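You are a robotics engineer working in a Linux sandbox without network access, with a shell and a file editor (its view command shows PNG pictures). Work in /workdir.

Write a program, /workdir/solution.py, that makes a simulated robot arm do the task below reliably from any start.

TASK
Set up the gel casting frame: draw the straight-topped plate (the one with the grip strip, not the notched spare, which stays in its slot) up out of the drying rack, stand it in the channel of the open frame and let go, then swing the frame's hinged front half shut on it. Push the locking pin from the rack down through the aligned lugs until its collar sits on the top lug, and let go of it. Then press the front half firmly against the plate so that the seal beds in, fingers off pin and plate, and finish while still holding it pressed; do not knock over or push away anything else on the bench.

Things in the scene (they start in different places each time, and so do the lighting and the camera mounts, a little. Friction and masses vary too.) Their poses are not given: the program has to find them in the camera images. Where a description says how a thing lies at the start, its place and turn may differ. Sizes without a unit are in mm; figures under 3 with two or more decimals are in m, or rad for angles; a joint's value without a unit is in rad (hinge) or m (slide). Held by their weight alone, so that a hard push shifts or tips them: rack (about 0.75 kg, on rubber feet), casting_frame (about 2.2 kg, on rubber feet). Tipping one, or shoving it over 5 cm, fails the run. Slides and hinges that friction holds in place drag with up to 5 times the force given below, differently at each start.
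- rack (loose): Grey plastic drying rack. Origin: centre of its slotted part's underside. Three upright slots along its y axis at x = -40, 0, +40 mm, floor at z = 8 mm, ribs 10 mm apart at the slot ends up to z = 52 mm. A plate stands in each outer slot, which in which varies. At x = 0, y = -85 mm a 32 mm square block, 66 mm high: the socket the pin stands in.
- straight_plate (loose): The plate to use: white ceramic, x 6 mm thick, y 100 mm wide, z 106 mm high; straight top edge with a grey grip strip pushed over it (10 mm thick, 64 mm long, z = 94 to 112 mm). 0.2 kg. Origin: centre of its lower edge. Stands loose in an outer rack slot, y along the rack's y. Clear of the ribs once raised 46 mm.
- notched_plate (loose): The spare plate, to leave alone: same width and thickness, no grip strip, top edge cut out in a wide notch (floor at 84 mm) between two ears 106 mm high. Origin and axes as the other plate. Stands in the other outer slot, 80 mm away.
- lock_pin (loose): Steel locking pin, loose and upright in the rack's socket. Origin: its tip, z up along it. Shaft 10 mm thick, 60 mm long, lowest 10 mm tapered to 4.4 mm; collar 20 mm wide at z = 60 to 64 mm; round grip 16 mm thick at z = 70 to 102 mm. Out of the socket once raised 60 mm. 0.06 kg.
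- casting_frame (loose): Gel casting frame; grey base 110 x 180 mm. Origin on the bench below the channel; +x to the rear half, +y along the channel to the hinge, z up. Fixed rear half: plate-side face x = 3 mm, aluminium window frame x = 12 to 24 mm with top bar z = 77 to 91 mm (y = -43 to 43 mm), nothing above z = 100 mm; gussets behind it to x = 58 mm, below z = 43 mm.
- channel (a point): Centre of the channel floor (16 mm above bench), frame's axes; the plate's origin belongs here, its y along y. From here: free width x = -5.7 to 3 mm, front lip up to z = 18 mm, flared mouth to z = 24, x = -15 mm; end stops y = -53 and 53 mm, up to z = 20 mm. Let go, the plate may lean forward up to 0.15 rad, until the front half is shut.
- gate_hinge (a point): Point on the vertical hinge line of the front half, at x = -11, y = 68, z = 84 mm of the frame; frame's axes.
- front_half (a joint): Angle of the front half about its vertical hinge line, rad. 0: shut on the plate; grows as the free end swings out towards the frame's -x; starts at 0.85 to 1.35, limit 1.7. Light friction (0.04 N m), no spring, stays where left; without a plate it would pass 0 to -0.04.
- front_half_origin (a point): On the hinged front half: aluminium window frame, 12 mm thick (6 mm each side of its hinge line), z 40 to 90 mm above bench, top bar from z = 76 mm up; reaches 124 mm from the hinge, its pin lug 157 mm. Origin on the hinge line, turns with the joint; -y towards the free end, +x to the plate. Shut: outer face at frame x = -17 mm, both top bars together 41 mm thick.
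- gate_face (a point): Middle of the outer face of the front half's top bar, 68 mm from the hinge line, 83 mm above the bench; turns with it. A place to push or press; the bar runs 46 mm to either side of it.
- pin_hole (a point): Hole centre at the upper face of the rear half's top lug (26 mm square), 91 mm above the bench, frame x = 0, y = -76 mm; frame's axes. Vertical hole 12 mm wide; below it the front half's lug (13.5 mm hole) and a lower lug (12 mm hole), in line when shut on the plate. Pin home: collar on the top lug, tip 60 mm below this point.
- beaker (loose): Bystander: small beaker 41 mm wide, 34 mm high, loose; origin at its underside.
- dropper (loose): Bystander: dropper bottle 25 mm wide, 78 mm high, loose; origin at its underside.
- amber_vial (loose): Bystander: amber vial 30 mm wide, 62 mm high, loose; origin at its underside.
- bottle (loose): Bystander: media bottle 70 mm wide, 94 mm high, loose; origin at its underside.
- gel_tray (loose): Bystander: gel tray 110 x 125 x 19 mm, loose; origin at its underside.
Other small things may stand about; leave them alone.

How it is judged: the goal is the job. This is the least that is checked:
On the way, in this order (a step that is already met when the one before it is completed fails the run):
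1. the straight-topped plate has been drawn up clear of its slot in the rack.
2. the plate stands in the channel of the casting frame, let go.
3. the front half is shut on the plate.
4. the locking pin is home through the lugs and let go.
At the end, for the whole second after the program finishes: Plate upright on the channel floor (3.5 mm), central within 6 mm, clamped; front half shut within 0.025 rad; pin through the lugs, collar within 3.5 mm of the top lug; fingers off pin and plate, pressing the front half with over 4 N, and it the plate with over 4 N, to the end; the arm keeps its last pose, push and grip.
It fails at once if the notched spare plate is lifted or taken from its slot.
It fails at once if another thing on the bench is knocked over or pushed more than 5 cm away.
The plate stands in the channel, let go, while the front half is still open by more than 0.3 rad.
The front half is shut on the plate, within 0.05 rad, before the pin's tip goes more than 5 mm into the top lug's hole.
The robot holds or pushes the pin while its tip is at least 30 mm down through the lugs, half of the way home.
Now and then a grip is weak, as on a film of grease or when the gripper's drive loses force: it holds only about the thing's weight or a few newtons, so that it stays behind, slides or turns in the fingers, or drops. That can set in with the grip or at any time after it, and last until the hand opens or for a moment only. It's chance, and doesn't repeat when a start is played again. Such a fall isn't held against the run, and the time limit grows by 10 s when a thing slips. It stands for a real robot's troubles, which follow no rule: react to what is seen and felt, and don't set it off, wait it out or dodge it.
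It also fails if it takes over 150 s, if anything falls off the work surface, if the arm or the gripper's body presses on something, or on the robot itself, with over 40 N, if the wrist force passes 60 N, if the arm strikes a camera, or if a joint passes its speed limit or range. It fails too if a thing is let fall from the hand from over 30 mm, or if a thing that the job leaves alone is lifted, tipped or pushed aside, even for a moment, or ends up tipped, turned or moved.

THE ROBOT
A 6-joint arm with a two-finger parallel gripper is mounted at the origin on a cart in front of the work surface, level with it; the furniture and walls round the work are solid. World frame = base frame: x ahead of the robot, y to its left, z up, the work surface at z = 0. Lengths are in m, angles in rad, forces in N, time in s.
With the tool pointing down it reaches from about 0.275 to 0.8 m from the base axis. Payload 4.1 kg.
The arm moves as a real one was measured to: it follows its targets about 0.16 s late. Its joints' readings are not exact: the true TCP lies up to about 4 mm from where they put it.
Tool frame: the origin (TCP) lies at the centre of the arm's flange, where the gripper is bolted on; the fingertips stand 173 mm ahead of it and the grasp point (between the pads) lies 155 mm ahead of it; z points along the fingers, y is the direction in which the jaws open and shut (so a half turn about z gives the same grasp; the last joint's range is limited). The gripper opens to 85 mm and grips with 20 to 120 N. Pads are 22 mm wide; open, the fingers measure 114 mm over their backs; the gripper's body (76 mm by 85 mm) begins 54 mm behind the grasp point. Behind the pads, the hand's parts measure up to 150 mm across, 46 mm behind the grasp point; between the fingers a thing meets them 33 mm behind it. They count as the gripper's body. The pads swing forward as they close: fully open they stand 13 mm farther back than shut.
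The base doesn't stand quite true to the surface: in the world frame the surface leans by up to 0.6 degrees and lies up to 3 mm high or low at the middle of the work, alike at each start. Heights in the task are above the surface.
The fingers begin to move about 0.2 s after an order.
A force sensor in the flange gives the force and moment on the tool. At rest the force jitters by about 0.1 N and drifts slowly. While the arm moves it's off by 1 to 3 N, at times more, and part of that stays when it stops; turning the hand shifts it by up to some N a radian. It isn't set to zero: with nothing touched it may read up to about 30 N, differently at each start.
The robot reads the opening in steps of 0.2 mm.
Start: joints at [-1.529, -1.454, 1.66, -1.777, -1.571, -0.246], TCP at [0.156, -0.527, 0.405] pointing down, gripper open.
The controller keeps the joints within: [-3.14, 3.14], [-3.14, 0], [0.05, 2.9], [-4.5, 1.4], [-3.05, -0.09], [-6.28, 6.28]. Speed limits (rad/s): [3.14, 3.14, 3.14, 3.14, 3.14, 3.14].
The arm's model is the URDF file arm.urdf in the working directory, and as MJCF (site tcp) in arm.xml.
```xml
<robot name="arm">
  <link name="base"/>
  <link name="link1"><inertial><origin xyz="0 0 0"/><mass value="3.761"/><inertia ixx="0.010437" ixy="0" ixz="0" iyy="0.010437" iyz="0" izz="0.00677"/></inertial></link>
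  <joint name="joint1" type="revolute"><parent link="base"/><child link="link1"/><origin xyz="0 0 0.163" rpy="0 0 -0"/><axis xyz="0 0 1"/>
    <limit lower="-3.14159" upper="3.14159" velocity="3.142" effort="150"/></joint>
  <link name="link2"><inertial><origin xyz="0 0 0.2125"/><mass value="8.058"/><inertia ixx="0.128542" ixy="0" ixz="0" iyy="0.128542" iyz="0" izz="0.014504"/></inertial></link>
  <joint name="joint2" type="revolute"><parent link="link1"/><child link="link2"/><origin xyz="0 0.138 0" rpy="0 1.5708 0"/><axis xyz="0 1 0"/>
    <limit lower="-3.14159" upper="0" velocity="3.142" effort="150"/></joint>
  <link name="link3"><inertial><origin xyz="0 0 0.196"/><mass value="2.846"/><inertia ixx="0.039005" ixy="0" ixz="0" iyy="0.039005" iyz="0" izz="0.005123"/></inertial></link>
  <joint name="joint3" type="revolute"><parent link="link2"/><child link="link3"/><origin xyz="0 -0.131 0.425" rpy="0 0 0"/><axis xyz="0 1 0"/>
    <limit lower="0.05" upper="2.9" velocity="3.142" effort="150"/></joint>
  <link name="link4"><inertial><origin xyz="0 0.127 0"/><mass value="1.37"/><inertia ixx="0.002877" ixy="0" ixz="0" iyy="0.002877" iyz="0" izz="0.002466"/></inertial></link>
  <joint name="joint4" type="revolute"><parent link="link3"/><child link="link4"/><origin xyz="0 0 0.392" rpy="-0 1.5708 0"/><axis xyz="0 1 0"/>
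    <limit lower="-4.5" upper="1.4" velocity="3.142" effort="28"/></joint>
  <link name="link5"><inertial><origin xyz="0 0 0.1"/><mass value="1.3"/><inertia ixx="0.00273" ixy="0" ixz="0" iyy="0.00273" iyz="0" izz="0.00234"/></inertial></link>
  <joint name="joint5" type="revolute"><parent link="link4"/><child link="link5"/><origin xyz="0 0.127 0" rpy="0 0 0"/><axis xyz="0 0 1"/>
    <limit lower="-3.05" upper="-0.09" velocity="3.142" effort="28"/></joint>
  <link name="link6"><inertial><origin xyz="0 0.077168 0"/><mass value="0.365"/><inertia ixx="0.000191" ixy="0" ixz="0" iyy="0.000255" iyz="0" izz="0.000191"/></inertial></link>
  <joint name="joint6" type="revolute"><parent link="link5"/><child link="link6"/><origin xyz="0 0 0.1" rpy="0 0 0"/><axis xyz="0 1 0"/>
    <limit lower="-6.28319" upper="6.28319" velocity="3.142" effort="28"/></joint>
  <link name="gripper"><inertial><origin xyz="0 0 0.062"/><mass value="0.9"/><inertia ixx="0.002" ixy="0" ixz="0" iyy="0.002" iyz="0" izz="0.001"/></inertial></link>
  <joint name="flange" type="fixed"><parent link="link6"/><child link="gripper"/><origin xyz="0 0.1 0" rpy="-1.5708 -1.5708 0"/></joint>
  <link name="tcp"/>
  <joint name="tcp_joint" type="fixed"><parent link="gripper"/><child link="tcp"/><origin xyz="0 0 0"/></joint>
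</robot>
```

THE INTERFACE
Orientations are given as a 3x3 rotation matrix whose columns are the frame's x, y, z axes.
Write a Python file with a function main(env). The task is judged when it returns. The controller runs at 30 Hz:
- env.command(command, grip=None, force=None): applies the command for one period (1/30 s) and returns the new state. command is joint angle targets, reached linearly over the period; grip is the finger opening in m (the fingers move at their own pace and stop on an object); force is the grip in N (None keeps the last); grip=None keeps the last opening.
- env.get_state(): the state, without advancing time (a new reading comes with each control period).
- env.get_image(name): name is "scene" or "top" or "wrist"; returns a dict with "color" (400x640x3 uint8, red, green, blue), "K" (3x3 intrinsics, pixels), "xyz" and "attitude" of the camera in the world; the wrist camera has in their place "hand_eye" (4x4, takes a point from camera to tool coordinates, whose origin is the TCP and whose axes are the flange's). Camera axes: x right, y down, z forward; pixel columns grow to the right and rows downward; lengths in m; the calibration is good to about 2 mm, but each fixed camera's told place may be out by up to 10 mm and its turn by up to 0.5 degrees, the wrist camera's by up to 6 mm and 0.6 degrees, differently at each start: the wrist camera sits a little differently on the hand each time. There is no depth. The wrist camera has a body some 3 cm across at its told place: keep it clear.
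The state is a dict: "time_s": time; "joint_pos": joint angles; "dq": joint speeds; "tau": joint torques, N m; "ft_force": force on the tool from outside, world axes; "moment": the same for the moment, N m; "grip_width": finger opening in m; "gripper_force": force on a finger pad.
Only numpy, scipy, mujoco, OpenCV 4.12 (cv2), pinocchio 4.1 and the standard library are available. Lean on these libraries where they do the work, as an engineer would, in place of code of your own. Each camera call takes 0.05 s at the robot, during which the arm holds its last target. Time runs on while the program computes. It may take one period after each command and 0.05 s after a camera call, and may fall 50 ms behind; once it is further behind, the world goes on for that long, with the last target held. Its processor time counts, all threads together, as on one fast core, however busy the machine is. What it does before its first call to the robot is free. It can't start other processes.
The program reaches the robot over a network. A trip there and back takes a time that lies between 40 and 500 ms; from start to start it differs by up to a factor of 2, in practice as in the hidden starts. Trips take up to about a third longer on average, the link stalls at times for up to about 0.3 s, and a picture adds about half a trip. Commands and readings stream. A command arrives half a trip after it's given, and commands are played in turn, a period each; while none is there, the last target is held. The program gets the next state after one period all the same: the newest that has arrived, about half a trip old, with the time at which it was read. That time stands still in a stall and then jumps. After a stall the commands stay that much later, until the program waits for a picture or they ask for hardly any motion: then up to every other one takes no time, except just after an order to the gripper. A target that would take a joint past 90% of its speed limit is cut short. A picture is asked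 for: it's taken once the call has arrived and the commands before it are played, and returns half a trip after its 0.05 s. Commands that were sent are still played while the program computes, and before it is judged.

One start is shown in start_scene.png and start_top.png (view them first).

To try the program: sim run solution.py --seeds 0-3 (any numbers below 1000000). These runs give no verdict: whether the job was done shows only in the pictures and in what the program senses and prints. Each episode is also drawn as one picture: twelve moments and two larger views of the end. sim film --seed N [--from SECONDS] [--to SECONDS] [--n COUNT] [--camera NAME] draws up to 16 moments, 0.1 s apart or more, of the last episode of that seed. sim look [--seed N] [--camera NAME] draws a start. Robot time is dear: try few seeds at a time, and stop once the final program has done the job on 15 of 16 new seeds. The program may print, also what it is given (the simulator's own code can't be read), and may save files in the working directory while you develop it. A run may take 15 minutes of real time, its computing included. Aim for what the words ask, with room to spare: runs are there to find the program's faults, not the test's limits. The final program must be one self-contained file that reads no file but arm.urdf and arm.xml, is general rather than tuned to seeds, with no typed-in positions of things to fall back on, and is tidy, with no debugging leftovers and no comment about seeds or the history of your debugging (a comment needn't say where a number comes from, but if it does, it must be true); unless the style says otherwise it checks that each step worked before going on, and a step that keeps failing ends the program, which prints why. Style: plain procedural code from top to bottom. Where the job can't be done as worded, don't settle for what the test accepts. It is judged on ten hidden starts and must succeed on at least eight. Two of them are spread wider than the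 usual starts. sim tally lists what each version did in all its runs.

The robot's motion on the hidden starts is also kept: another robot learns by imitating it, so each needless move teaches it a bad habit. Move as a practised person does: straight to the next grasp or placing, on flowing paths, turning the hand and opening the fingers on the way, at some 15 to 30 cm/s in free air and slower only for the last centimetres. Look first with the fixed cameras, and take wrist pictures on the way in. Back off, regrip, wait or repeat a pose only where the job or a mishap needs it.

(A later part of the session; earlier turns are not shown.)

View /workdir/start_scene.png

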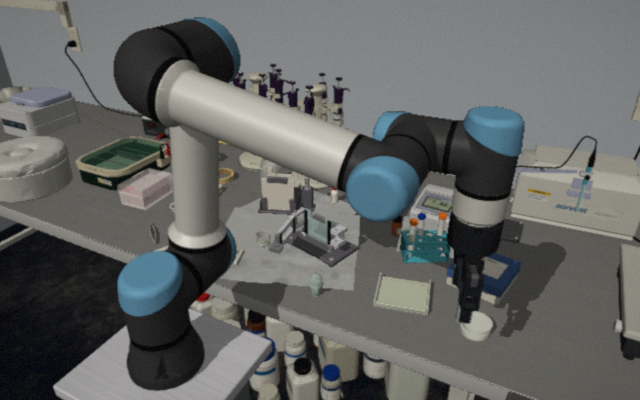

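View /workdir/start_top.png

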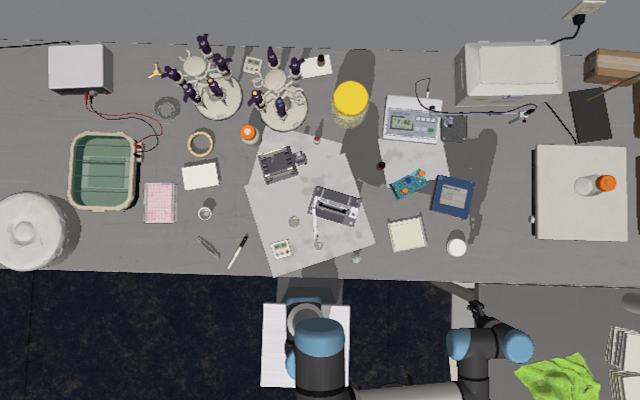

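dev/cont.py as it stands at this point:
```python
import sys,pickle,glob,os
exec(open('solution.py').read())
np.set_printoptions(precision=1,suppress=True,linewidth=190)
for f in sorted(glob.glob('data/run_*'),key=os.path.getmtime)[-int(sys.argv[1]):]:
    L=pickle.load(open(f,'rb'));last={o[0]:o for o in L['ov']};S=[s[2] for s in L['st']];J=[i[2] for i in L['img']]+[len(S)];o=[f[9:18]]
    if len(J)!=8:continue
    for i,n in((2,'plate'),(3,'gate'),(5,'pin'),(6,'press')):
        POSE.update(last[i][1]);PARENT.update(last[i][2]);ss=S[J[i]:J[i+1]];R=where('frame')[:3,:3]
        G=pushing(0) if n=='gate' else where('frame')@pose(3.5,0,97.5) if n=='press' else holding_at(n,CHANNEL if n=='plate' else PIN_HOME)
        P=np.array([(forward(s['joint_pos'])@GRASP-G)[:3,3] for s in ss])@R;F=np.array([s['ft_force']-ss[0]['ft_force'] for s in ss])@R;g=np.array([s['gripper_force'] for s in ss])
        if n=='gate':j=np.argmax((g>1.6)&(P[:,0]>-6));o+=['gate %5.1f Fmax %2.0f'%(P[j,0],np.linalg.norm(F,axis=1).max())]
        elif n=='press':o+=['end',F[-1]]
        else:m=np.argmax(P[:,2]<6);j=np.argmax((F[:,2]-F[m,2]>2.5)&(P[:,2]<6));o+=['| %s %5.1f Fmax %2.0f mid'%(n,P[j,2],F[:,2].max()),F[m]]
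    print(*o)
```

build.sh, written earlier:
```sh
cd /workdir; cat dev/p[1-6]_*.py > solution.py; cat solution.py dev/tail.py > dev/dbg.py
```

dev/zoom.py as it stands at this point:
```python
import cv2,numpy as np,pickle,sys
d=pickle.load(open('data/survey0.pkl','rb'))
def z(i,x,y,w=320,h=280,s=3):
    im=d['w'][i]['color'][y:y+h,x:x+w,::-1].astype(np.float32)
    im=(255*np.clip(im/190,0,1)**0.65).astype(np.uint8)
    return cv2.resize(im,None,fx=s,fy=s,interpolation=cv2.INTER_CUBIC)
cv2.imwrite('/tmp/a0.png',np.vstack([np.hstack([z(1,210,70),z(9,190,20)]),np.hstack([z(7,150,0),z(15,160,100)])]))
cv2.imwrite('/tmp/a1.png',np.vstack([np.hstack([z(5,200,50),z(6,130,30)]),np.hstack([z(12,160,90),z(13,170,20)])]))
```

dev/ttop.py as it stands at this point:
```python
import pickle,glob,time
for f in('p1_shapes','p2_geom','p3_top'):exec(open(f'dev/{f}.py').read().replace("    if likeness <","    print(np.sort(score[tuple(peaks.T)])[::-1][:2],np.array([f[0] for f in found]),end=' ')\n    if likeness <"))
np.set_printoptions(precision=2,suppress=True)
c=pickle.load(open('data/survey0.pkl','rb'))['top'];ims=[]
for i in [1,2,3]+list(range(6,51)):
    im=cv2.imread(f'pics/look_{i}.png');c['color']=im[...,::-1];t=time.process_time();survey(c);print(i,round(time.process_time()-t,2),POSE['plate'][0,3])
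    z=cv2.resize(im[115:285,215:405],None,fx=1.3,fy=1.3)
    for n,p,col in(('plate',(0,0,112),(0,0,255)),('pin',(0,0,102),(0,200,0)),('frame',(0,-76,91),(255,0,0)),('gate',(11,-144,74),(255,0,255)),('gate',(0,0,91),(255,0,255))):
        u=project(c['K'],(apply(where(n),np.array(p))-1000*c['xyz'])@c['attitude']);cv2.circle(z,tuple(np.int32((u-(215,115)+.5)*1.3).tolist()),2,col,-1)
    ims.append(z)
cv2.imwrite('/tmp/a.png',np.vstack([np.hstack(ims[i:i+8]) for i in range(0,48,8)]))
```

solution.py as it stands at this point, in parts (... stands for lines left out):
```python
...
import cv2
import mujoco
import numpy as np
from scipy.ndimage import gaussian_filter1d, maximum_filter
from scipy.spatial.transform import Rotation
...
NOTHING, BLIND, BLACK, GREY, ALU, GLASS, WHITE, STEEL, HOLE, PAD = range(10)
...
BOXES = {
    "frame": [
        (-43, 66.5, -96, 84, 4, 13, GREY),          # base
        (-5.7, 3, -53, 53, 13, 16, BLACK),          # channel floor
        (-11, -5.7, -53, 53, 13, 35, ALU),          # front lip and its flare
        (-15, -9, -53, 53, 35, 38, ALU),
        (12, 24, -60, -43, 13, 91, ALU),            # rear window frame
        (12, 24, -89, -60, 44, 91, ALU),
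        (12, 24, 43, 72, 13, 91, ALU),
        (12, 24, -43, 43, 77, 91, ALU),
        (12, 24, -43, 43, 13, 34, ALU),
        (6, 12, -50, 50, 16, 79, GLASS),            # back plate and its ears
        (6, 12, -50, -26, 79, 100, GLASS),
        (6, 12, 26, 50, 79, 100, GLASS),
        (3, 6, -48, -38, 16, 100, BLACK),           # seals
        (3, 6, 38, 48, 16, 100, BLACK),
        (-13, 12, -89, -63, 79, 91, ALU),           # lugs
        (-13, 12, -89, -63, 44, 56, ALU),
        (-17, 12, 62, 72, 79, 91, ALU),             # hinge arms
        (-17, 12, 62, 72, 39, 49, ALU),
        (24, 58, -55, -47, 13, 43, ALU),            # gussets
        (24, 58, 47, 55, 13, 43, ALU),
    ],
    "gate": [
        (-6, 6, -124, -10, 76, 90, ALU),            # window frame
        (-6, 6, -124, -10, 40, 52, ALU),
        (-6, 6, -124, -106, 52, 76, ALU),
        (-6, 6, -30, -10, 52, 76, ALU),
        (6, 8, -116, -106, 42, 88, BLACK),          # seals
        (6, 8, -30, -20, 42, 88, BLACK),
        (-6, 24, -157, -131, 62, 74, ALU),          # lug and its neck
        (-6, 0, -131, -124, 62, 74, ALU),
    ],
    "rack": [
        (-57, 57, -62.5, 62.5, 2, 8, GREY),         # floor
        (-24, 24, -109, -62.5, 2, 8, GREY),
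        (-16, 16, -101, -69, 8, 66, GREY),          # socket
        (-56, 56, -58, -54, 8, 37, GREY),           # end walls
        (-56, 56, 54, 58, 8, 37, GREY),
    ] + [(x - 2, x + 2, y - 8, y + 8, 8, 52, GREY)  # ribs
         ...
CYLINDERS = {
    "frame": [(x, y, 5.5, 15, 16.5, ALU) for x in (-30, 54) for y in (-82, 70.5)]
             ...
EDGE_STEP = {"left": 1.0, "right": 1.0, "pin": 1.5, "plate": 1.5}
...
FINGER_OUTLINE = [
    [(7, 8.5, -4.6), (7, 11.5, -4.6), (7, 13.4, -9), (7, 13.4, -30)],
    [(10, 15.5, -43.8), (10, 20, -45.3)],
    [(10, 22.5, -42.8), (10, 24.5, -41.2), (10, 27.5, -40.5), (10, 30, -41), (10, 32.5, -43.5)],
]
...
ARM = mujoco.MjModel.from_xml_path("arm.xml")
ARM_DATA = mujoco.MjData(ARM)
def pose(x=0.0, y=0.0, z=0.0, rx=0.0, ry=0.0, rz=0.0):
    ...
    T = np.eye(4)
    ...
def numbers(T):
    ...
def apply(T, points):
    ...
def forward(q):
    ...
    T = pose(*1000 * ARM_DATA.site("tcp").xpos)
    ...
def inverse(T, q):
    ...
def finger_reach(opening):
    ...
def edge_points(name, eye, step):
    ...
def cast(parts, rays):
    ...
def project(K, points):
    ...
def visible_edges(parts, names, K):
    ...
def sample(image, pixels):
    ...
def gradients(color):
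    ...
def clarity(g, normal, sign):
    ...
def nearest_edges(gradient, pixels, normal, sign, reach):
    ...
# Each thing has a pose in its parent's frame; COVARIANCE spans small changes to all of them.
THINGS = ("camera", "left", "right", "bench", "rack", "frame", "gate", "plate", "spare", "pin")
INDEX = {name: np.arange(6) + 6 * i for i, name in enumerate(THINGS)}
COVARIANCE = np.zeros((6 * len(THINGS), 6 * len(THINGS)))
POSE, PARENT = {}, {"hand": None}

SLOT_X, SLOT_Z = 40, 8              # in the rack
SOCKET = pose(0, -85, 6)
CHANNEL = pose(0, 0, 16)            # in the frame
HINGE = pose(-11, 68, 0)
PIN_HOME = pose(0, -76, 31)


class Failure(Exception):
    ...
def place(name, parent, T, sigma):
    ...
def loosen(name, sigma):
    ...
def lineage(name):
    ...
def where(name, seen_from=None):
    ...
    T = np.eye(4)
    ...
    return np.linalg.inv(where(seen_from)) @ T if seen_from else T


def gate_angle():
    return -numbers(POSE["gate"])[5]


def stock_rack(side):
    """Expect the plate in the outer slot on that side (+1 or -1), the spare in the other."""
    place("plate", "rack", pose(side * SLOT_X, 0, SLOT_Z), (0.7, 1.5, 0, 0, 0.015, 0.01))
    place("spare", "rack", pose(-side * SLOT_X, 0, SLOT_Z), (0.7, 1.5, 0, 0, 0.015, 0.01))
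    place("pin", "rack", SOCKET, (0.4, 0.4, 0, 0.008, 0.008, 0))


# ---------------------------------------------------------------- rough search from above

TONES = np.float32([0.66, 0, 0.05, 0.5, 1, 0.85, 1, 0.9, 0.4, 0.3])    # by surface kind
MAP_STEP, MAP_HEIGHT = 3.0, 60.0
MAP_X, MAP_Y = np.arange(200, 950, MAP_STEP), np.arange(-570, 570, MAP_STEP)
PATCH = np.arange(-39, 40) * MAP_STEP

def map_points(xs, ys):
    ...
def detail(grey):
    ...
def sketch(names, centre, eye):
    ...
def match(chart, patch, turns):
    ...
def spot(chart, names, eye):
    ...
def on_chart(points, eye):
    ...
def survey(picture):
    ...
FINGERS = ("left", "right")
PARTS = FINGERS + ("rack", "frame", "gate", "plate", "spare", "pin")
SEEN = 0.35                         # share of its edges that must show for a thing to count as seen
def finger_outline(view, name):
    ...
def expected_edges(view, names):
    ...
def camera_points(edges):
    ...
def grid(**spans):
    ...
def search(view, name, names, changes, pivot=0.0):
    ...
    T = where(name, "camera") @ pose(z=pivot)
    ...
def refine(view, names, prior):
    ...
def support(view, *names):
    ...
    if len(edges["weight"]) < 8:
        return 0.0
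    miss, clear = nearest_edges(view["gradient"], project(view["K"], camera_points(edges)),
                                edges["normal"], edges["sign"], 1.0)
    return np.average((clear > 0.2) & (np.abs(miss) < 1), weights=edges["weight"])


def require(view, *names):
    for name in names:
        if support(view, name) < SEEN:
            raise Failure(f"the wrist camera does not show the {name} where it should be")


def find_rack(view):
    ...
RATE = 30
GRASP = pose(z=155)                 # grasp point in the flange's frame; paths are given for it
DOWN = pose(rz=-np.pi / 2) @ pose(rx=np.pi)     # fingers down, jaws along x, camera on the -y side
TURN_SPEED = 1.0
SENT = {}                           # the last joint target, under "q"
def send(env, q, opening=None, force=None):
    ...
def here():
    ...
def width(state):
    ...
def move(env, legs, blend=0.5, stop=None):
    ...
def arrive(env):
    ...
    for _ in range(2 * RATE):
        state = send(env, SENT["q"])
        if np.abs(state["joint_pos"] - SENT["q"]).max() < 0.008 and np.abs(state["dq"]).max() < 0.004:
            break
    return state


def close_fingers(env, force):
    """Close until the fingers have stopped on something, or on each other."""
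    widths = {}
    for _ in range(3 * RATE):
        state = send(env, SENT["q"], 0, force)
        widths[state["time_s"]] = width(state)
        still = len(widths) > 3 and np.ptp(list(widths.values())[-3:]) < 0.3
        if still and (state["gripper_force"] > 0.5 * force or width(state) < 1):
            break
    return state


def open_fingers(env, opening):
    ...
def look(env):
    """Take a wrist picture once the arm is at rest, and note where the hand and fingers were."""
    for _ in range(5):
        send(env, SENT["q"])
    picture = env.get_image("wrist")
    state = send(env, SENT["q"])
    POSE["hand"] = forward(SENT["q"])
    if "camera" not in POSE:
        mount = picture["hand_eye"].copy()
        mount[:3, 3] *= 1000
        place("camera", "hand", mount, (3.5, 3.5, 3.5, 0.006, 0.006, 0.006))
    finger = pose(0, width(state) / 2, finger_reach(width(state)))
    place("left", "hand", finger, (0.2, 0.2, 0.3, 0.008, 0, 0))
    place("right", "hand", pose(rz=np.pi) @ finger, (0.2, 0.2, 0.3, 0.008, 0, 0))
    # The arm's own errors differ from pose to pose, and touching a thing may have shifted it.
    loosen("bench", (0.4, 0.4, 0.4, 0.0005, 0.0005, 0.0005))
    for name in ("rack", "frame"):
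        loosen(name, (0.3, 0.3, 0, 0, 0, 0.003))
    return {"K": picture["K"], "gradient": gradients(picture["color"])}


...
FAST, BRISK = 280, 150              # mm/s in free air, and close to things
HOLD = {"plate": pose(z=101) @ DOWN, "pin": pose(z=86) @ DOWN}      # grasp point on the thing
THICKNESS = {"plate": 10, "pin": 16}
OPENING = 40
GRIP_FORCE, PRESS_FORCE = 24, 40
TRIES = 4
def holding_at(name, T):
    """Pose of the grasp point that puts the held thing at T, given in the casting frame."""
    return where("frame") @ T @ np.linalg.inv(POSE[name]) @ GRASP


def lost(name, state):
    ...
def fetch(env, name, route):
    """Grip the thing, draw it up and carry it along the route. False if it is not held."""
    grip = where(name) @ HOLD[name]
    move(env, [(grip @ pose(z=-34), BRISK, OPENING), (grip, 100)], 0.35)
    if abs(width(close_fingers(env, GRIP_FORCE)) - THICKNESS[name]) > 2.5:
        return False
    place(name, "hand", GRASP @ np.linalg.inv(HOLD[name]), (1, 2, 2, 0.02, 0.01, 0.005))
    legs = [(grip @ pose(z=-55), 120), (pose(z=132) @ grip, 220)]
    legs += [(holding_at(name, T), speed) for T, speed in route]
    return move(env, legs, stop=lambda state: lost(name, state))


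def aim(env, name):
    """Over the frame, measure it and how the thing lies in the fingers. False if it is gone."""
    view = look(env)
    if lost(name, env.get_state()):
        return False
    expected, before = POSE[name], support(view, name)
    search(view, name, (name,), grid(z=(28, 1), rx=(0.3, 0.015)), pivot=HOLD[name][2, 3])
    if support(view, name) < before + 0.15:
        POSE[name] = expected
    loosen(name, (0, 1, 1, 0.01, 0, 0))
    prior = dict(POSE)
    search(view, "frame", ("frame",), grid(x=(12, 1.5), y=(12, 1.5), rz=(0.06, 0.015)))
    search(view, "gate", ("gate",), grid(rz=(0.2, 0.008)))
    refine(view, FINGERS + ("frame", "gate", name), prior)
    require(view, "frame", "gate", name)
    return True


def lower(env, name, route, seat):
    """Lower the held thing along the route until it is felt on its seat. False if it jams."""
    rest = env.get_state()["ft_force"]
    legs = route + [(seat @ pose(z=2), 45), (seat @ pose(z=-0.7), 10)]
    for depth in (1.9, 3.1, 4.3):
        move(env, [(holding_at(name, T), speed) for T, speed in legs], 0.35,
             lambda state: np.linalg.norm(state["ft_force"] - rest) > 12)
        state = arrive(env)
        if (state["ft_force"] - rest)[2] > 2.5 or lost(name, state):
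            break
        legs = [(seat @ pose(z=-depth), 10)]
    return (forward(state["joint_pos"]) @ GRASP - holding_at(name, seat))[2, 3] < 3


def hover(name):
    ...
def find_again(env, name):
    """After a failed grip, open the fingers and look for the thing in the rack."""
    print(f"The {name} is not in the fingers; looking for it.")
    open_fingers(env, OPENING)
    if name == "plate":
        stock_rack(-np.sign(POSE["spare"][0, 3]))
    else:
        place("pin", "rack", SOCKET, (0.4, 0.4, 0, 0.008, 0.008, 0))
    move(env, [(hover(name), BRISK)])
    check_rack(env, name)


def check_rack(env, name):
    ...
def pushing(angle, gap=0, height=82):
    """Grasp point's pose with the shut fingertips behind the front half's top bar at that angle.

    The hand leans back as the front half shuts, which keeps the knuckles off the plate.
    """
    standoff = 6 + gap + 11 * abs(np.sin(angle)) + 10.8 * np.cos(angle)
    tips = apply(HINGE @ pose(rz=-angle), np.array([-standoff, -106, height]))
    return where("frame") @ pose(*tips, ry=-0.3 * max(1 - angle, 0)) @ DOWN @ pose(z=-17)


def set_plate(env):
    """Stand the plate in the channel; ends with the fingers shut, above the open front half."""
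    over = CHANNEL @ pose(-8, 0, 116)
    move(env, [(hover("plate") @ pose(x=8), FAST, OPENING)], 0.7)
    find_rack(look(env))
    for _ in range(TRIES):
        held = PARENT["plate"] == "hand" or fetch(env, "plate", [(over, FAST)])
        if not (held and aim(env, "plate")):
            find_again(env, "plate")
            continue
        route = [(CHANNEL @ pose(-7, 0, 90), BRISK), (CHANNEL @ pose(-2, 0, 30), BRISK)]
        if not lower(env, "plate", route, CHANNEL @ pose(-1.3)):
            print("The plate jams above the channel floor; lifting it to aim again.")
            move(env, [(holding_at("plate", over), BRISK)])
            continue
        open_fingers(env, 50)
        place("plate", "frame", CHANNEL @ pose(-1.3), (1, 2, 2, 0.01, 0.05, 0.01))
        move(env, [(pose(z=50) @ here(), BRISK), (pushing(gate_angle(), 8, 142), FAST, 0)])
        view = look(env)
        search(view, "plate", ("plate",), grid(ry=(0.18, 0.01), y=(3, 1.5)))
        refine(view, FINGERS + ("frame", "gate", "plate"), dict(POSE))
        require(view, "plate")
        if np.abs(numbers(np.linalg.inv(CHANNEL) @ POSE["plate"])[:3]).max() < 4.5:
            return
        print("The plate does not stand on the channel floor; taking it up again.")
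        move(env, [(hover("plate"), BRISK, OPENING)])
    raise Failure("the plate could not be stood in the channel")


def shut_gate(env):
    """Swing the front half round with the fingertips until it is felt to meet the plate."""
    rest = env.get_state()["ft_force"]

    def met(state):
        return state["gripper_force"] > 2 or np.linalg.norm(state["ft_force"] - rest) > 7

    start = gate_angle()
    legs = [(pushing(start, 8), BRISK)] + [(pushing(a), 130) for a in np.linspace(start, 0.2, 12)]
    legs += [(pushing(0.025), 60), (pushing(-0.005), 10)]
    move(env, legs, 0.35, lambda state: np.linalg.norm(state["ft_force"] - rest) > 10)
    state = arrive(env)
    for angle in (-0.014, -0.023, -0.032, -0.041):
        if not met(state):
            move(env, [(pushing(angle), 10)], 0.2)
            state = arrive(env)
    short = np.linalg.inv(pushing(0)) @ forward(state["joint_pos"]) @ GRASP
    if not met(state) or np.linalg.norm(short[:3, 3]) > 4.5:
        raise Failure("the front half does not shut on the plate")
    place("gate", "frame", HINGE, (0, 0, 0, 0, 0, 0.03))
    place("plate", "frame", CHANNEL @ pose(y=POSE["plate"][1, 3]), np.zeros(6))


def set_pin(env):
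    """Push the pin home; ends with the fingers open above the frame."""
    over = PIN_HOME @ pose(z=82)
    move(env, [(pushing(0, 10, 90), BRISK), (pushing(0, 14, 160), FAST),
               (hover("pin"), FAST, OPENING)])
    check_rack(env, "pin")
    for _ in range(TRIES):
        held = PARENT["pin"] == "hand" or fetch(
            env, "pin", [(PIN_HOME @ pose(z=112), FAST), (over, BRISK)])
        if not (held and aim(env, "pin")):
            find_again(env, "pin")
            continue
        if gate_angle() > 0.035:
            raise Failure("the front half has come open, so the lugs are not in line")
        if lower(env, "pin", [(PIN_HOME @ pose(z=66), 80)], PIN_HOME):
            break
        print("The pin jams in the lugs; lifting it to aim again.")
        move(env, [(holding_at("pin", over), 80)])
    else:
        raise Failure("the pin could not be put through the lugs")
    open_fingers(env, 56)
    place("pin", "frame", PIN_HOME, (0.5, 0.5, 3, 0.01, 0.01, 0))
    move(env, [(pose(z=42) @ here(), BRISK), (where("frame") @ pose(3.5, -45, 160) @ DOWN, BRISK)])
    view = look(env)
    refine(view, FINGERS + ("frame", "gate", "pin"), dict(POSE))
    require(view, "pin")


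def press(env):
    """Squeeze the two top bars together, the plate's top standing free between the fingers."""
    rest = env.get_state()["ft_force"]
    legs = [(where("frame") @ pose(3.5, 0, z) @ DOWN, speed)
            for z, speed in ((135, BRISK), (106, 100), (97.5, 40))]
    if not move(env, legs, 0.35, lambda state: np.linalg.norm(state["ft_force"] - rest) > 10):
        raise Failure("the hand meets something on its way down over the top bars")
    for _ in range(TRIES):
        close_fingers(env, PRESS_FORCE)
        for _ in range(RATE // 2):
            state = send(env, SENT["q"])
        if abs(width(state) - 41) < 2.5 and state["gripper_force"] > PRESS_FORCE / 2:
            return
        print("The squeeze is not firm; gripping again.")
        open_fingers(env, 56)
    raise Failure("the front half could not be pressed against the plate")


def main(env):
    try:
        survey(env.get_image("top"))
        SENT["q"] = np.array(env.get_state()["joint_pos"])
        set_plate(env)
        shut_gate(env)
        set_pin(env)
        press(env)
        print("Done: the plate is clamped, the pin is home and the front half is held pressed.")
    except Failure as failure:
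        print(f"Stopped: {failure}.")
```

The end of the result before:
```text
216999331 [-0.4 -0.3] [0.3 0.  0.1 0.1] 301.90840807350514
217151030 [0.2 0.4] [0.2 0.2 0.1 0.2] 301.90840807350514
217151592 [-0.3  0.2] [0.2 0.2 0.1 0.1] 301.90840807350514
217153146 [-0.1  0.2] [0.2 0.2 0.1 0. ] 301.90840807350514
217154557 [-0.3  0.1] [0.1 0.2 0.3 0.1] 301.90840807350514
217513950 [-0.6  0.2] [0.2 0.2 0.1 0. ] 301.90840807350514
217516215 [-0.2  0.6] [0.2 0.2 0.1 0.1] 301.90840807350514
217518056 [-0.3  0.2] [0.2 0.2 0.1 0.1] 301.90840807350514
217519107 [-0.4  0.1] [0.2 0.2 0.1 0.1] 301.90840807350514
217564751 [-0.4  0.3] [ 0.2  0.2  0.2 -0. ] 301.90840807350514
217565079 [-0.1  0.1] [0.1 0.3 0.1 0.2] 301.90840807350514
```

```bash
cd /workdir; export OMP_NUM_THREADS=1 OPENBLAS_NUM_THREADS=1
sed -i 's/(0.2, 0.2, 0.3, 0.008, 0, 0)/(0.15, 0.15, 0.2, 0.006, 0, 0)/' dev/p5_move.py
python - <<'E'
s=open('dev/p5_move.py').read()
s=s.replace('def close_fingers','''def feel_for(env, steps, felt):
    """Edge on through the poses, waiting for the readings of each, until felt(state) holds."""
    state = arrive(env)
    for T in steps:
        if felt(state):
            break
        move(env, [(T, 10)], 0.2)
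        for _ in range(RATE):
            state = send(env, SENT["q"])
            if felt(state):
                break
    return state


def close_fingers''')
open('dev/p5_move.py','w').write(s)
s=open('dev/p3_top.py').read()
a=s.index('def stock_rack');b=s.index('# ---------------------------------------------------------------- rough')
s=s[:a]+'''def expect(name, holder):
    """Expect the plate or the pin at its place in the rack or in the frame."""
    if name == "pin" and holder == "rack":
        place(name, holder, SOCKET, (0.4, 0.4, 0, 0.008, 0.008, 0))
    elif name == "pin":
        place(name, holder, PIN_HOME, (0.5, 0.5, 3, 0.01, 0.01, 0))
    elif holder == "rack":
        place(name, holder, pose(-np.sign(POSE["spare"][0, 3]) * SLOT_X, 0, SLOT_Z), SLOT_PLAY)
    else:
        place(name, holder, CHANNEL @ pose(-1.3), (1, 2, 1, 0.01, 0.05, 0.01))


def stock_rack(side):
    """Expect the plate in the outer slot on that side (+1 or -1), the spare in the other."""
    place("spare", "rack", pose(-side * SLOT_X, 0, SLOT_Z), SLOT_PLAY)
    expect("plate", "rack")
    expect("pin", "rack")


'''+s[b:]
s=s.replace('SOCKET = pose','SLOT_PLAY = (0.7, 1.5, 0, 0, 0.015, 0.01)\nSOCKET = pose')
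open('dev/p3_top.py','w').write(s)
E
cat > dev/p6_job.py <<'E'


# ---------------------------------------------------------------- handling the plate and the pin

FAST, BRISK = 280, 150              # mm/s in free air, and close to things
HOLD = {"plate": pose(z=101) @ DOWN, "pin": pose(z=86) @ DOWN}      # grasp point on the thing
THICKNESS = {"plate": 10, "pin": 16}
OPENING, WIDE_OPENING = 40, 56
GRIP_FORCE, PRESS_FORCE = 24, 40
TRIES = 4


def hover(name):
    return where(name) @ pose(z=75) @ HOLD[name]


def holding_at(name, T):
    """Pose of the grasp point that puts the held thing at T, given in the casting frame."""
    return where("frame") @ T @ np.linalg.inv(POSE[name]) @ GRASP


def lost(name, state):
    return width(state) < THICKNESS[name] - 3


def grip(env, name):
    """Come down on the thing and close the fingers. False if they do not close on it."""
    target = where(name) @ HOLD[name]
    move(env, [(target @ pose(z=-36), BRISK, OPENING), (target, 100)], 0.35)
    if abs(width(close_fingers(env, GRIP_FORCE)) - THICKNESS[name]) > 2.5:
        return False
    place(name, "hand", GRASP @ np.linalg.inv(HOLD[name]), (1, 1, 0.5, 0.02, 0.01, 0.005))
    return True


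def fetch(env, name, route):
    """Grip the thing, draw it up and carry it along the route. False if it is not held."""
    if not grip(env, name):
        return False
    legs = [(here() @ pose(z=-62), 120), (pose(z=132) @ here(), 220)]
    legs += [(holding_at(name, T), speed) for T, speed in route]
    return move(env, legs, stop=lambda state: lost(name, state))


def aim(env, name):
    """Over the frame, measure it and how the thing lies in the fingers. False if it is gone."""
    view = look(env)
    if lost(name, env.get_state()):
        return False
    follow(view, name, grid(z=(28, 1), rx=(0.3, 0.015)), pivot=HOLD[name][2, 3])
    loosen(name, (0, 1, 0.5, 0.01, 0, 0))
    prior = dict(POSE)
    search(view, "frame", ("frame",), grid(x=(12, 1.5), y=(12, 1.5), rz=(0.06, 0.015)))
    search(view, "gate", ("gate",), grid(rz=(0.2, 0.008)))
    refine(view, FINGERS + ("frame", "gate", name), prior)
    require(view, "frame", "gate", name)
    return True


def lower(env, name, route, seat):
    """Lower the held thing along the route until it is felt on its seat.

    Gives the height at which it stopped, above the expected one; None if it jams or is lost.
    """
    rest = env.get_state()["ft_force"]

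    def amiss(state):
        return np.linalg.norm(state["ft_force"] - rest) > 15 or lost(name, state)

    legs = route + [(seat @ pose(z=2), 45), (seat @ pose(z=-0.7), 10)]
    through = move(env, [(holding_at(name, T), speed) for T, speed in legs], 0.35, amiss)
    steps = [holding_at(name, seat @ pose(z=z)) for z in (-2, -3.3, -4.6) if through]
    state = feel_for(env, steps, lambda state: (state["ft_force"] - rest)[2] > 2.5 or amiss(state))
    height = (forward(state["joint_pos"]) @ GRASP - holding_at(name, seat))[2, 3]
    return height if height < 4 and not lost(name, state) else None


def inspect(env, name):
    """Measure the thing where it stands in the rack or the frame. Gives how well it shows."""
    view = look(env)
    holder = ("rack", "spare") if PARENT[name] == "rack" else ("frame", "gate")
    prior = dict(POSE)
    search(view, holder[0], holder, grid(x=(5, 1), y=(5, 1), rz=(0.03, 0.015)))
    if PARENT[name] == "frame":
        changes = grid(z=(50, 1)) if name == "pin" else grid(y=(3, 1.5), ry=(0.18, 0.01))
        follow(view, name, changes)
        prior[name] = POSE[name]
    refine(view, FINGERS + holder + (name,), prior)
    require(view, holder[0])
    return support(view, name)


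def recover(env, name, over):
    """After a jam lift the thing to aim again; after a slip find where it now stands."""
    if PARENT[name] == "hand" and not lost(name, env.get_state()):
        print(f"The {name} jams on its way in; lifting it to aim again.")
        move(env, [(holding_at(name, over), 100)])
        return
    print(f"The {name} is not in the fingers; looking for it.")
    open_fingers(env, OPENING)
    distance = {holder: np.linalg.norm((where(holder) - here())[:2, 3])
                for holder in ("rack", "frame")}
    for holder in sorted(distance, key=distance.get):
        expect(name, holder)
        rise = max((hover(name) - here())[2, 3], 0)
        move(env, [(pose(z=rise) @ here(), BRISK), (hover(name), BRISK)])
        if inspect(env, name) > SEEN + 0.1:
            return
    raise Failure(f"the {name} has fallen, and stands neither in the rack nor in the frame")


def pushing(angle, gap=0, height=82):
    """Grasp point's pose with the shut fingertips behind the front half's top bar at that angle.

    The hand leans back as the front half shuts, which keeps the knuckles off the plate.
    """
    standoff = 6 + gap + 11 * abs(np.sin(angle)) + 9 * np.cos(angle)
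    tips = apply(HINGE @ pose(rz=-angle), np.array([-standoff, -106, height]))
    return where("frame") @ pose(*tips, ry=-0.3 * max(1 - angle, 0)) @ DOWN @ pose(z=-17)


# ---------------------------------------------------------------- the job

def set_plate(env):
    """Stand the plate in the channel; ends with the fingers shut, above the open front half."""
    over = CHANNEL @ pose(-4, 0, 116)
    way_in = [(CHANNEL @ pose(-4.5, 0, 92), BRISK), (CHANNEL @ pose(-2, 0, 30), BRISK)]
    move(env, [(hover("plate") @ pose(x=8), FAST, OPENING)], 0.7)
    find_rack(look(env))
    for _ in range(TRIES):
        if PARENT["plate"] != "frame":
            held = PARENT["plate"] == "hand" or fetch(env, "plate", [(over, FAST)])
            held = held and aim(env, "plate")
            if not held or lower(env, "plate", way_in, CHANNEL @ pose(-1.3)) is None:
                recover(env, "plate", over)
                continue
            open_fingers(env, WIDE_OPENING)
            expect("plate", "frame")
        clear = where("frame") @ CHANNEL @ pose(-1.3, 0, 50) @ HOLD["plate"]
        move(env, [(clear, BRISK), (pushing(gate_angle(), 8, 142), FAST, 0)])
        if inspect(env, "plate") < SEEN or np.abs(POSE["plate"] - CHANNEL)[:3, 3].max() > 5.5:
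            raise Failure("the plate, let go, does not stand on the channel floor")
        return
    raise Failure("the plate could not be brought into the channel")


def shut_gate(env):
    """Swing the front half round with the fingertips until it is felt to meet the plate."""
    rest = env.get_state()["ft_force"]

    def met(state):
        return state["gripper_force"] > 2 or np.linalg.norm(state["ft_force"] - rest) > 8

    start = gate_angle()
    legs = [(pushing(start, 8), BRISK)] + [(pushing(a), BRISK) for a in np.linspace(start, 0.2, 12)]
    legs += [(pushing(0.025), 60), (pushing(-0.005), 10)]
    through = move(env, legs, 0.35, lambda state: np.linalg.norm(state["ft_force"] - rest) > 12)
    state = feel_for(env, [pushing(a) for a in (-0.016, -0.027, -0.038) if through], met)
    short = np.linalg.norm((forward(state["joint_pos"]) @ GRASP - pushing(0))[:3, 3])
    if not met(state) or short > 4.5:
        raise Failure("the front half does not shut on the plate")
    place("gate", "frame", HINGE, (0, 0, 0, 0, 0, 0.03))
    place("plate", "frame", CHANNEL @ pose(y=POSE["plate"][1, 3]), np.zeros(6))


def set_pin(env):
    """Push the pin home; ends with the fingers open above the frame.

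    Gives how much higher the top lug was felt than it is seen.
    """
    over = PIN_HOME @ pose(z=82)
    carry = [(PIN_HOME @ pose(z=112), FAST), (over, BRISK)]
    move(env, [(pushing(0, 10, 90), BRISK), (pushing(0, 14, 160), FAST),
               (hover("pin"), FAST, OPENING)])
    if inspect(env, "pin") < SEEN:
        raise Failure("the wrist camera does not show the pin in its socket")
    for _ in range(TRIES):
        if PARENT["pin"] == "frame":
            held, way_in = grip(env, "pin"), []
        else:
            held = (PARENT["pin"] == "hand" or fetch(env, "pin", carry)) and aim(env, "pin")
            way_in = [(PIN_HOME @ pose(z=66), 80)]
        height = lower(env, "pin", way_in, PIN_HOME) if held else None
        if height is None:
            recover(env, "pin", over)
            continue
        open_fingers(env, WIDE_OPENING)
        expect("pin", "frame")
        move(env, [(pose(z=42) @ here(), BRISK),
                   (where("frame") @ pose(3.5, -45, 160) @ DOWN, BRISK)])
        if inspect(env, "pin") < SEEN:
            raise Failure("the pin, let go, does not show in the lugs")
        if (POSE["pin"] - PIN_HOME)[2, 3] < 2.5:
            return height
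        print("The pin stands proud of the top lug; pushing it on.")
    raise Failure("the pin could not be pushed home")


def press(env, height):
    """Squeeze the two top bars together, the plate's top standing free between the fingers."""
    rest = env.get_state()["ft_force"]
    legs = [(where("frame") @ pose(3.5, 0, z + np.clip(height, -1, 2)) @ DOWN, speed)
            for z, speed in ((135, BRISK), (106, 100), (98, 40))]
    if not move(env, legs, 0.35, lambda state: np.linalg.norm(state["ft_force"] - rest) > 12):
        raise Failure("the hand meets something on its way down over the top bars")
    for _ in range(TRIES):
        close_fingers(env, PRESS_FORCE)
        for _ in range(RATE // 2):
            state = send(env, SENT["q"])
        if abs(width(state) - 41) < 2.5 and state["gripper_force"] > PRESS_FORCE / 2:
            return
        print("The squeeze is not firm; gripping again.")
        open_fingers(env, WIDE_OPENING)
    raise Failure("the front half could not be pressed against the plate")


def main(env):
    try:
        survey(env.get_image("top"))
        SENT["q"] = np.array(env.get_state()["joint_pos"])
        set_plate(env)
        shut_gate(env)
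        height = set_pin(env)
        press(env, height)
        print("Done: the plate is clamped, the pin is home and the front half is held pressed.")
    except Failure as failure:
        print(f"Stopped: {failure}.")
E
python - <<'E'
s=open('dev/p4_wrist.py').read()
s=s.replace('def require','''def follow(view, name, changes, pivot=0.0):
    """If the thing shows clearly better after one of the changes, take it to have moved so."""
    expected, before = POSE[name], support(view, name)
    search(view, name, (name,), changes, pivot)
    if support(view, name) < before + 0.15:
        POSE[name] = expected


def require''')
open('dev/p4_wrist.py','w').write(s)
E
sh dev/build.sh
cat > /tmp/c.py <<'E'
import pickle
exec(open('solution.py').read());c=pickle.load(open('data/survey0.pkl','rb'))['top'];o=[]
for i in [1,2,3]+list(range(6,51)):
    c['color']=cv2.imread(f'pics/look_{i}.png')[...,::-1];survey(c);p=(np.linalg.inv(where('rack'))@pushing(gate_angle(),8))[:2,3]
    o.append(min(np.linalg.norm(p-(0,-85))-8,np.linalg.norm(np.maximum(abs(p)-(45,50),0))))
print('push start to rack',np.sort(o).round()[:10])
E
python /tmp/c.py; sim run dev/dbg.py --seeds 11-18 | grep -v 'drawn\|printed'; python dev/summ.py 8; python dev/cont.py 8
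```

```text
push start to rack [ 55.  65.  71.  72.  76.  82.  85.  85.  96. 107.]
seed 11: ran (39.8 s, 0.95 s of it while the program computed)
  peaks (forces smoothed over 0.04 s; joint_speed as a share of its limit): {'wrist_N': 12.58, 'joint_speed': 0.29}
    Done: the plate is clamped, the pin is home and the front half is held pressed.
    data/run_218147333.pkl
seed 12: ran (43.73 s, 0.94 s of it while the program computed)
  peaks (forces smoothed over 0.04 s; joint_speed as a share of its limit): {'wrist_N': 19.55, 'joint_speed': 0.27}
    Done: the plate is clamped, the pin is home and the front half is held pressed.
    data/run_218147575.pkl
seed 13: ran (39.18 s, 0.92 s of it while the program computed)
  peaks (forces smoothed over 0.04 s; joint_speed as a share of its limit): {'wrist_N': 34.16, 'joint_speed': 0.25}
    Done: the plate is clamped, the pin is home and the front half is held pressed.
    data/run_218148306.pkl
seed 14: ran (42.02 s, 0.87 s of it while the program computed)
  peaks (forces smoothed over 0.04 s; joint_speed as a share of its limit): {'wrist_N': 18.08, 'joint_speed': 0.23}
    Done: the plate is clamped, the pin is home and the front half is held pressed.
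    data/run_218146522.pkl
seed 15: ran (37.03 s, 1.0 s of it while the program computed)
  peaks (forces smoothed over 0.04 s; joint_speed as a share of its limit): {'wrist_N': 12.98, 'joint_speed': 0.27}
    Done: the plate is clamped, the pin is home and the front half is held pressed.
    data/run_218198118.pkl
seed 16: ran (37.12 s, 0.88 s of it while the program computed)
  peaks (forces smoothed over 0.04 s; joint_speed as a share of its limit): {'wrist_N': 13.03, 'joint_speed': 0.27}
    Done: the plate is clamped, the pin is home and the front half is held pressed.
    data/run_218196399.pkl
seed 17: ran (36.48 s, 0.92 s of it while the program computed)
  peaks (forces smoothed over 0.04 s; joint_speed as a share of its limit): {'wrist_N': 12.41, 'joint_speed': 0.27}
    Done: the plate is clamped, the pin is home and the front half is held pressed.
    data/run_218193754.pkl
seed 18: ran (37.23 s, 0.87 s of it while the program computed)
  peaks (forces smoothed over 0.04 s; joint_speed as a share of its limit): {'wrist_N': 11.46, 'joint_speed': 0.27}
    Done: the plate is clamped, the pin is home and the front half is held pressed.
    data/run_218196318.pkl
8 run
data/run_218146522.pkl
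 t5.6 le 85 ri 84 ra 75 fr  0 ga  0 pl 74 sp 88 pi 64 g 1.295 df None F [-1.4  2.8 -2.5]  side 0.81 side 0.57
 t11.4 le 84 ri 78 ra  0 fr 83 ga 75 pl 60 sp  0 pi  0 g 1.299 df [ 0.3 -4.2 -1.2] F [-2.1  1.2 15.8]  plate in hand [-0.3 -0.  -0.2  4.8  4.3 -2.4]
 t17.3 le 70 ri 75 ra  0 fr 67 ga 72 pl 78 sp  0 pi  0 g 1.302 df [-1.1  1.1 -0. ] F [-11.1   4.6   3.5]  plate [-0.8 -1.9 14.8 -1.6  1.7  2.7]
 t24.4 le 83 ri 86 ra 76 fr 39 ga  0 pl  0 sp 89 pi 50 g -0.000 df [ 0.3  0.2 -0.1] F [1.1 2.7 0.4] 
 t30.1 le 82 ri 81 ra  0 fr 79 ga 73 pl  0 sp  0 pi 70 g 0.006 df [ 1.   0.3 -0.1] F [-3.1  1.9 17.5]  pin in hand [-0.3 -0.2  0.   5.9  1.1 -0. ]
 t36.0 le 85 ri 74 ra  0 fr 76 ga 78 pl 93 sp  0 pi 61 g 0.005 df [-0.   0.9 -0.6] F [-6.1  2.3  7.9]  pin [  0.2 -76.   29.   -1.9   1.    0. ]
   0.9:0N/85.4 7.8:28N/9.6 14.8:0N/11.0 18.7:1N/-0.0 21.4:4N/-0.0 22.2:1N/-0.0 26.3:27N/15.1 34.0:0N/16.6 38.2:41N/39.9
data/run_218147333.pkl
 t5.4 le 86 ri 89 ra 73 fr  0 ga  0 pl 82 sp 89 pi 69 g 0.935 df None F [-0.1 -0.4  7. ]  side 0.84 side 0.57
 t11.1 le 82 ri 88 ra  0 fr 83 ga 74 pl 82 sp  0 pi  0 g 0.956 df [ 2.9 -3.   0.3] F [-2.   2.   7.9]  plate in hand [-0.2 -0.7 -0.2 -0.8  3.5 -3. ]
 t16.5 le 76 ri 79 ra  0 fr 65 ga 73 pl 58 sp  0 pi  0 g 0.958 df [-0.6  0.1 -0.8] F [-13.4   3.    3.8]  plate [-1.7 -1.2 16.5  7.   2.4 -2.8]
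 t22.8 le 87 ri 87 ra 73 fr 29 ga  0 pl  0 sp 94 pi 55 g -0.000 df [ 0.  -0.2  0.1] F [-1.7 -0.6  4.3] 
 t28.4 le 82 ri 81 ra  0 fr 84 ga 87 pl  0 sp  0 pi 75 g 0.007 df [1.5 0.2 0.1] F [-2.6  0.2 10.7]  pin in hand [ 0.1 -0.1 -0.   9.6 -0.9  0. ]
 t34.1 le 84 ri 86 ra  0 fr 73 ga 78 pl 60 sp  0 pi 67 g 0.007 df [-0.1  0.5 -0.3] F [-29.5  -0.2  25.1]  pin [  0.1 -76.1  29.    1.1   4.3   0. ]
   0.8:0N/85.4 7.5:27N/9.6 14.3:0N/11.0 18.0:1N/-0.0 20.1:5N/-0.0 20.8:0N/-0.0 24.7:26N/15.1 32.1:0N/16.6 36.2:17N/40.4 36.2:42N/39.9
data/run_218147575.pkl
 t5.5 le 86 ri 87 ra 78 fr  0 ga  0 pl 71 sp 87 pi 62 g 1.325 df None F [ 0.6  0.2 -3.6]  side 0.77 side 0.50
 t11.1 le 82 ri 74 ra 51 fr 85 ga 77 pl 77 sp  0 pi  0 g 1.324 df [ 2.7 -1.8 -1.1] F [ 2.4 -0.6  3. ]  plate in hand [ 0.3 -0.4 -6.  -1.7 -0.6  1.1]
 t20.4 le 69 ri 78 ra 33 fr 60 ga 76 pl 74 sp  0 pi  0 g 1.327 df [-1.6 -0.4 -0.7] F [-10.3   1.9   3. ]  plate [-1.  -1.2 14.8 -3.9  2.8 -5.8]
 t26.7 le 87 ri 87 ra 71 fr 37 ga 21 pl  0 sp 86 pi 55 g -0.000 df [0.2 0.  0.1] F [ 0.2  2.4 -2. ] 
 t32.3 le 83 ri 78 ra  0 fr 74 ga 87 pl  0 sp  0 pi 70 g 0.008 df [ 1.2  0.3 -0.2] F [-7.   2.8 17.7]  pin in hand [ 0.3 -0.5 -0.  -6.5 -0.6 -0. ]
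 t38.0 le 86 ri 78 ra  0 fr 79 ga 88 pl 67 sp  0 pi 73 g 0.008 df [-0.1  1.5 -0.5] F [-9.6 -0.3  9.5]  pin [  0.1 -75.9  29.4  -1.    2.    0. ]
   0.8:0N/85.4 7.7:28N/9.6 18.1:0N/14.4 21.8:1N/-0.0 24.3:4N/-0.0 25.0:0N/-0.0 28.7:26N/15.1 36.0:0N/18.7 40.1:41N/39.7
data/run_218148306.pkl
 t5.2 le 86 ri 87 ra 74 fr  0 ga  0 pl 66 sp 85 pi 69 g 1.250 df None F [ 0.  -0.2  5.6]  side 0.74 side 0.50
 t10.4 le 79 ri 87 ra  0 fr 82 ga 79 pl 67 sp  0 pi  0 g 1.238 df [ 2.4 -2.1 -1.4] F [-6.1 -8.4 35.9]  plate in hand [-0.   0.2 -0.1  0.3 -2.2 -0.8]
 t15.5 le 79 ri 77 ra  0 fr 73 ga 72 pl 71 sp  0 pi  0 g 1.242 df [-1.9  0.8 -0.7] F [-11.9   2.1   3.8]  plate [-1.6 -2.6 14.7 -4.2  8.2 -2.1]
 t23.1 le 85 ri 84 ra 68 fr 33 ga  0 pl  0 sp 90 pi 65 g -0.000 df [ 0.4  0.4 -0. ] F [ 0.5  2.4 -1.2] 
 t28.4 le 80 ri 76 ra  0 fr 78 ga 80 pl  0 sp  0 pi 71 g 0.006 df [ 1.6 -0.6 -0.4] F [-1.7  0.6 13.1]  pin in hand [-0.3 -0.5 -0.   3.6  2.8  0. ]
 t34.1 le 84 ri 80 ra  0 fr 74 ga 79 pl 90 sp  0 pi 76 g 0.005 df [-0.   0.8 -0.4] F [-13.6   0.   21.9]  pin [  0.  -76.2  31.4   2.2  -2.    0. ]
   0.7:0N/85.4 7.2:27N/9.6 12.6:30N/9.6 12.8:33N/9.6 13.4:9N/10.2 13.4:0N/15.5 20.3:1N/-0.0 20.4:4N/-0.0 20.9:0N/-0.0 24.9:9N/15.5 24.9:27N/15.1 25.1:11N/15.7 25.2:8N/15.7 32.3:3N/18.1 32.4:0N/28.0 36.0:18N/40.4 36.1:41N/39.9
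data/run_218193754.pkl
 t4.8 le 86 ri 82 ra 77 fr  0 ga  0 pl 81 sp 87 pi 57 g 1.070 df None F [ 1.   1.6 -4.3]  side 0.83 side 0.51
 t10.3 le 80 ri 82 ra  0 fr 87 ga 76 pl 56 sp  0 pi  0 g 1.081 df [ 0.5 -3.  -0.4] F [-1.6  2.8  9.2]  plate in hand [ 0.2  0.1 -0.1 -4.9 -3.5 -0.3]
 t15.3 le 76 ri 75 ra  0 fr 71 ga 76 pl 71 sp  0 pi  0 g 1.085 df [-0.6 -0.1 -1.1] F [-12.3   4.9   4.7]  plate [-1.2 -1.  15.2 -0.9 -6.9  2.7]
 t21.0 le 83 ri 85 ra 73 fr 12 ga  0 pl  0 sp 92 pi 62 g -0.000 df [0.3 0.1 0.1] F [ 0.1 -0.8 -2.4] 
 t26.2 le 80 ri 80 ra  0 fr 80 ga 85 pl  0 sp  0 pi 83 g 0.006 df [ 1.2 -0.1  0.4] F [-1.3  1.4  7.9]  pin in hand [ 0.2  0.3 -0.1 14.1 -2.3 -0. ]
 t31.4 le 86 ri 82 ra  0 fr 79 ga 85 pl 72 sp  0 pi 55 g 0.006 df [-0.2  0.7 -0.2] F [-5.9  1.5  8.8]  pin [  0.1 -76.1  30.4   0.4  -3.2   0. ]
   0.7:0N/85.4 6.9:28N/9.6 13.3:0N/13.0 16.6:2N/-0.0 18.6:6N/-0.0 18.9:2N/-0.0 22.7:26N/15.1 29.7:0N/18.7 33.4:41N/39.9
data/run_218196318.pkl
 t5.1 le 87 ri 89 ra 75 fr 12 ga  0 pl 85 sp 84 pi 66 g 1.175 df None F [-1.6  1.2  6.1]  side 0.85 side 0.53
 t10.3 le 72 ri 79 ra 58 fr 82 ga 64 pl 70 sp  0 pi  0 g 1.163 df [ 0.5 -4.4 -1.4] F [-2.1  3.6 10.9]  plate in hand [-0.1 -0.5 -0.2 -0.3  0.8 -1.5]
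 t15.6 le 71 ri 75 ra  0 fr 73 ga 72 pl 75 sp  0 pi  0 g 1.167 df [-1.3 -0.2 -0.9] F [-8.4  3.4  4. ]  plate [-0.8 -0.3 15.4  0.9  6.9  2.5]
 t21.4 le 87 ri 86 ra 72 fr 45 ga 37 pl 31 sp 91 pi 64 g -0.000 df [ 0.2 -0.1  0.1] F [-1.1  3.   0.9] 
 t26.5 le 85 ri 79 ra  0 fr 83 ga 90 pl  0 sp  0 pi 78 g 0.006 df [1.4 0.2 0.2] F [-1.8  0.7 11.8]  pin in hand [ 0.   0.1 -0.1 13.4 -0.9  0. ]
 t31.8 le 85 ri 75 ra  0 fr 78 ga 84 pl 80 sp  0 pi 67 g 0.006 df [ 0.1  0.7 -0.1] F [-6.9  1.9 12.6]  pin [  0.  -76.2  30.4   6.5   0.4   0. ]
   0.7:0N/85.4 7.1:27N/9.6 13.5:0N/16.6 16.8:2N/-0.0 19.0:5N/-0.0 19.6:0N/-0.0 23.2:26N/15.1 30.0:8N/15.7 30.0:0N/19.8 33.8:6N/41.6 33.8:42N/39.9
data/run_218196399.pkl
 t5.0 le 85 ri 86 ra 77 fr  0 ga  0 pl 70 sp 81 pi 49 g 1.010 df None F [0.5 0.4 6.5]  side 0.73 side 0.49
 t10.6 le 83 ri 83 ra  0 fr 82 ga 85 pl 78 sp  0 pi  0 g 1.000 df [ 2.6 -0.7 -1.6] F [-1.7  1.7  7.9]  plate in hand [ 0.1  0.7 -0.2  3.4 -4.   2.3]
 t15.5 le 74 ri 76 ra  0 fr 62 ga 76 pl 66 sp  0 pi  0 g 1.004 df [-1.   0.8 -1.2] F [-10.2   4.9   4.1]  plate [-1.2 -2.1 15.4 -2.6 -4.5 -0.8]
 t21.6 le 84 ri 88 ra 71 fr  0 ga  0 pl  0 sp 90 pi 61 g -0.000 df [ 0.4 -0.  -0. ] F [-0.4  0.5  2.6] 
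 t27.1 le 81 ri 82 ra  0 fr 77 ga 74 pl  0 sp  0 pi 63 g 0.008 df [1.4 0.5 0.4] F [-4.2  1.5 13.1]  pin in hand [ 0.   0.2 -0.1 12.7 -2.5 -0. ]
 t32.1 le 77 ri 77 ra  0 fr 76 ga 78 pl 89 sp  0 pi 71 g 0.008 df [-0.3  0.5 -0.3] F [-11.8   6.3  16.2]  pin [  0.2 -76.2  29.5   1.9   6.3   0. ]
   0.7:0N/85.4 7.0:27N/9.6 13.5:0N/13.0 16.7:1N/-0.0 18.7:4N/-0.0 19.2:0N/-0.0 23.3:26N/15.1 30.3:9N/15.7 30.4:0N/21.2 34.0:41N/39.9
data/run_218198118.pkl
 t5.1 le 83 ri 85 ra 80 fr 63 ga  0 pl 64 sp 87 pi 58 g 1.310 df None F [-0.8  0.3 -3.6]  side 0.71 side 0.50
 t10.3 le 68 ri 77 ra 62 fr 80 ga 74 pl 76 sp  0 pi  0 g 1.305 df [-0.4 -1.9  0. ] F [-2.1  1.4 12.6]  plate in hand [ 0.6  0.5  0.1 -1.1 -3.3 -0.1]
 t15.7 le 68 ri 72 ra 51 fr 54 ga 65 pl 70 sp  0 pi  0 g 1.307 df [-1.8  0.2 -0.5] F [-12.1   3.    4.9]  plate [-1.1 -0.9 15.  -2.8  1.5 -3.7]
 t21.5 le 88 ri 82 ra 75 fr 40 ga 23 pl 16 sp 99 pi 48 g -0.000 df [ 0.4 -0.  -0.1] F [0.2 0.7 3.1] 
 t26.6 le 80 ri 80 ra  0 fr 79 ga 71 pl  0 sp  0 pi 65 g 0.006 df [ 1.  -0.2  0.1] F [-5.4  2.3 12.8]  pin in hand [ 0.2 -0.1 -0.  -8.1  2.  -0. ]
 t31.9 le 82 ri 77 ra  0 fr 79 ga 86 pl 24 sp  0 pi 71 g 0.006 df [-0.3  0.5 -0.4] F [-7.1  0.   7.7]  pin [  0.1 -75.9  28.3   1.8   1.    0. ]
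   0.8:0N/85.4 7.2:27N/9.6 13.5:2N/10.0 18.3:1N/-0.0 19.1:3N/-0.0 19.7:0N/-0.0 23.3:26N/15.1 30.0:8N/15.7 30.1:0N/23.6 33.9:41N/39.9
218146522 | plate   0.5 Fmax 16 mid [ 0.2 -1.2  1. ] gate   0.6 Fmax 12 | pin   1.0 Fmax 17 mid [-0.3  0.1 -1. ] end [-4.7  2.   7. ]
218147333 | plate  -0.1 Fmax  8 mid [-1.   0.3  0.4] gate   0.2 Fmax 14 | pin   0.5 Fmax 11 mid [ 0.9 -0.1 -1.2] end [-6.7  0.6  7.5]
218147575 | plate  -4.5 Fmax  3 mid [-0.   0.6  0.2] gate   0.6 Fmax 11 | pin   1.2 Fmax 18 mid [-0.7  1.1 -0.7] end [-9.6 -0.6  9.4]
218148306 | plate   2.6 Fmax 36 mid [ 0.  -0.5  0.4] gate   1.7 Fmax 13 | pin  -0.8 Fmax 13 mid [ 0.3 -0.2 -0.3] end [-3.7  0.   6.4]
218193754 | plate   0.1 Fmax  9 mid [-0.  -0.5  0.1] gate   0.1 Fmax 14 | pin   0.1 Fmax  8 mid [ 0.3  0.7 -0.3] end [-5.7  1.3  8.6]
218196318 | plate   0.3 Fmax 11 mid [-0.1 -0.3 -0.4] gate   0.5 Fmax 10 | pin   0.6 Fmax 12 mid [ 0.4 -1.1 -0.5] end [-4.3  1.5  6.1]
218196399 | plate  -0.3 Fmax  8 mid [-0.4 -0.8  0.4] gate   0.7 Fmax 12 | pin   0.5 Fmax 13 mid [-1.1 -0.2 -0.4] end [-6.8  1.9  7.6]
218198118 | plate   0.6 Fmax 13 mid [ 0.4 -0.8  0. ] gate   0.5 Fmax 13 | pin   0.4 Fmax 13 mid [-0.9  0.4 -0.2] end [-6.8 -0.1  7.4]
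```

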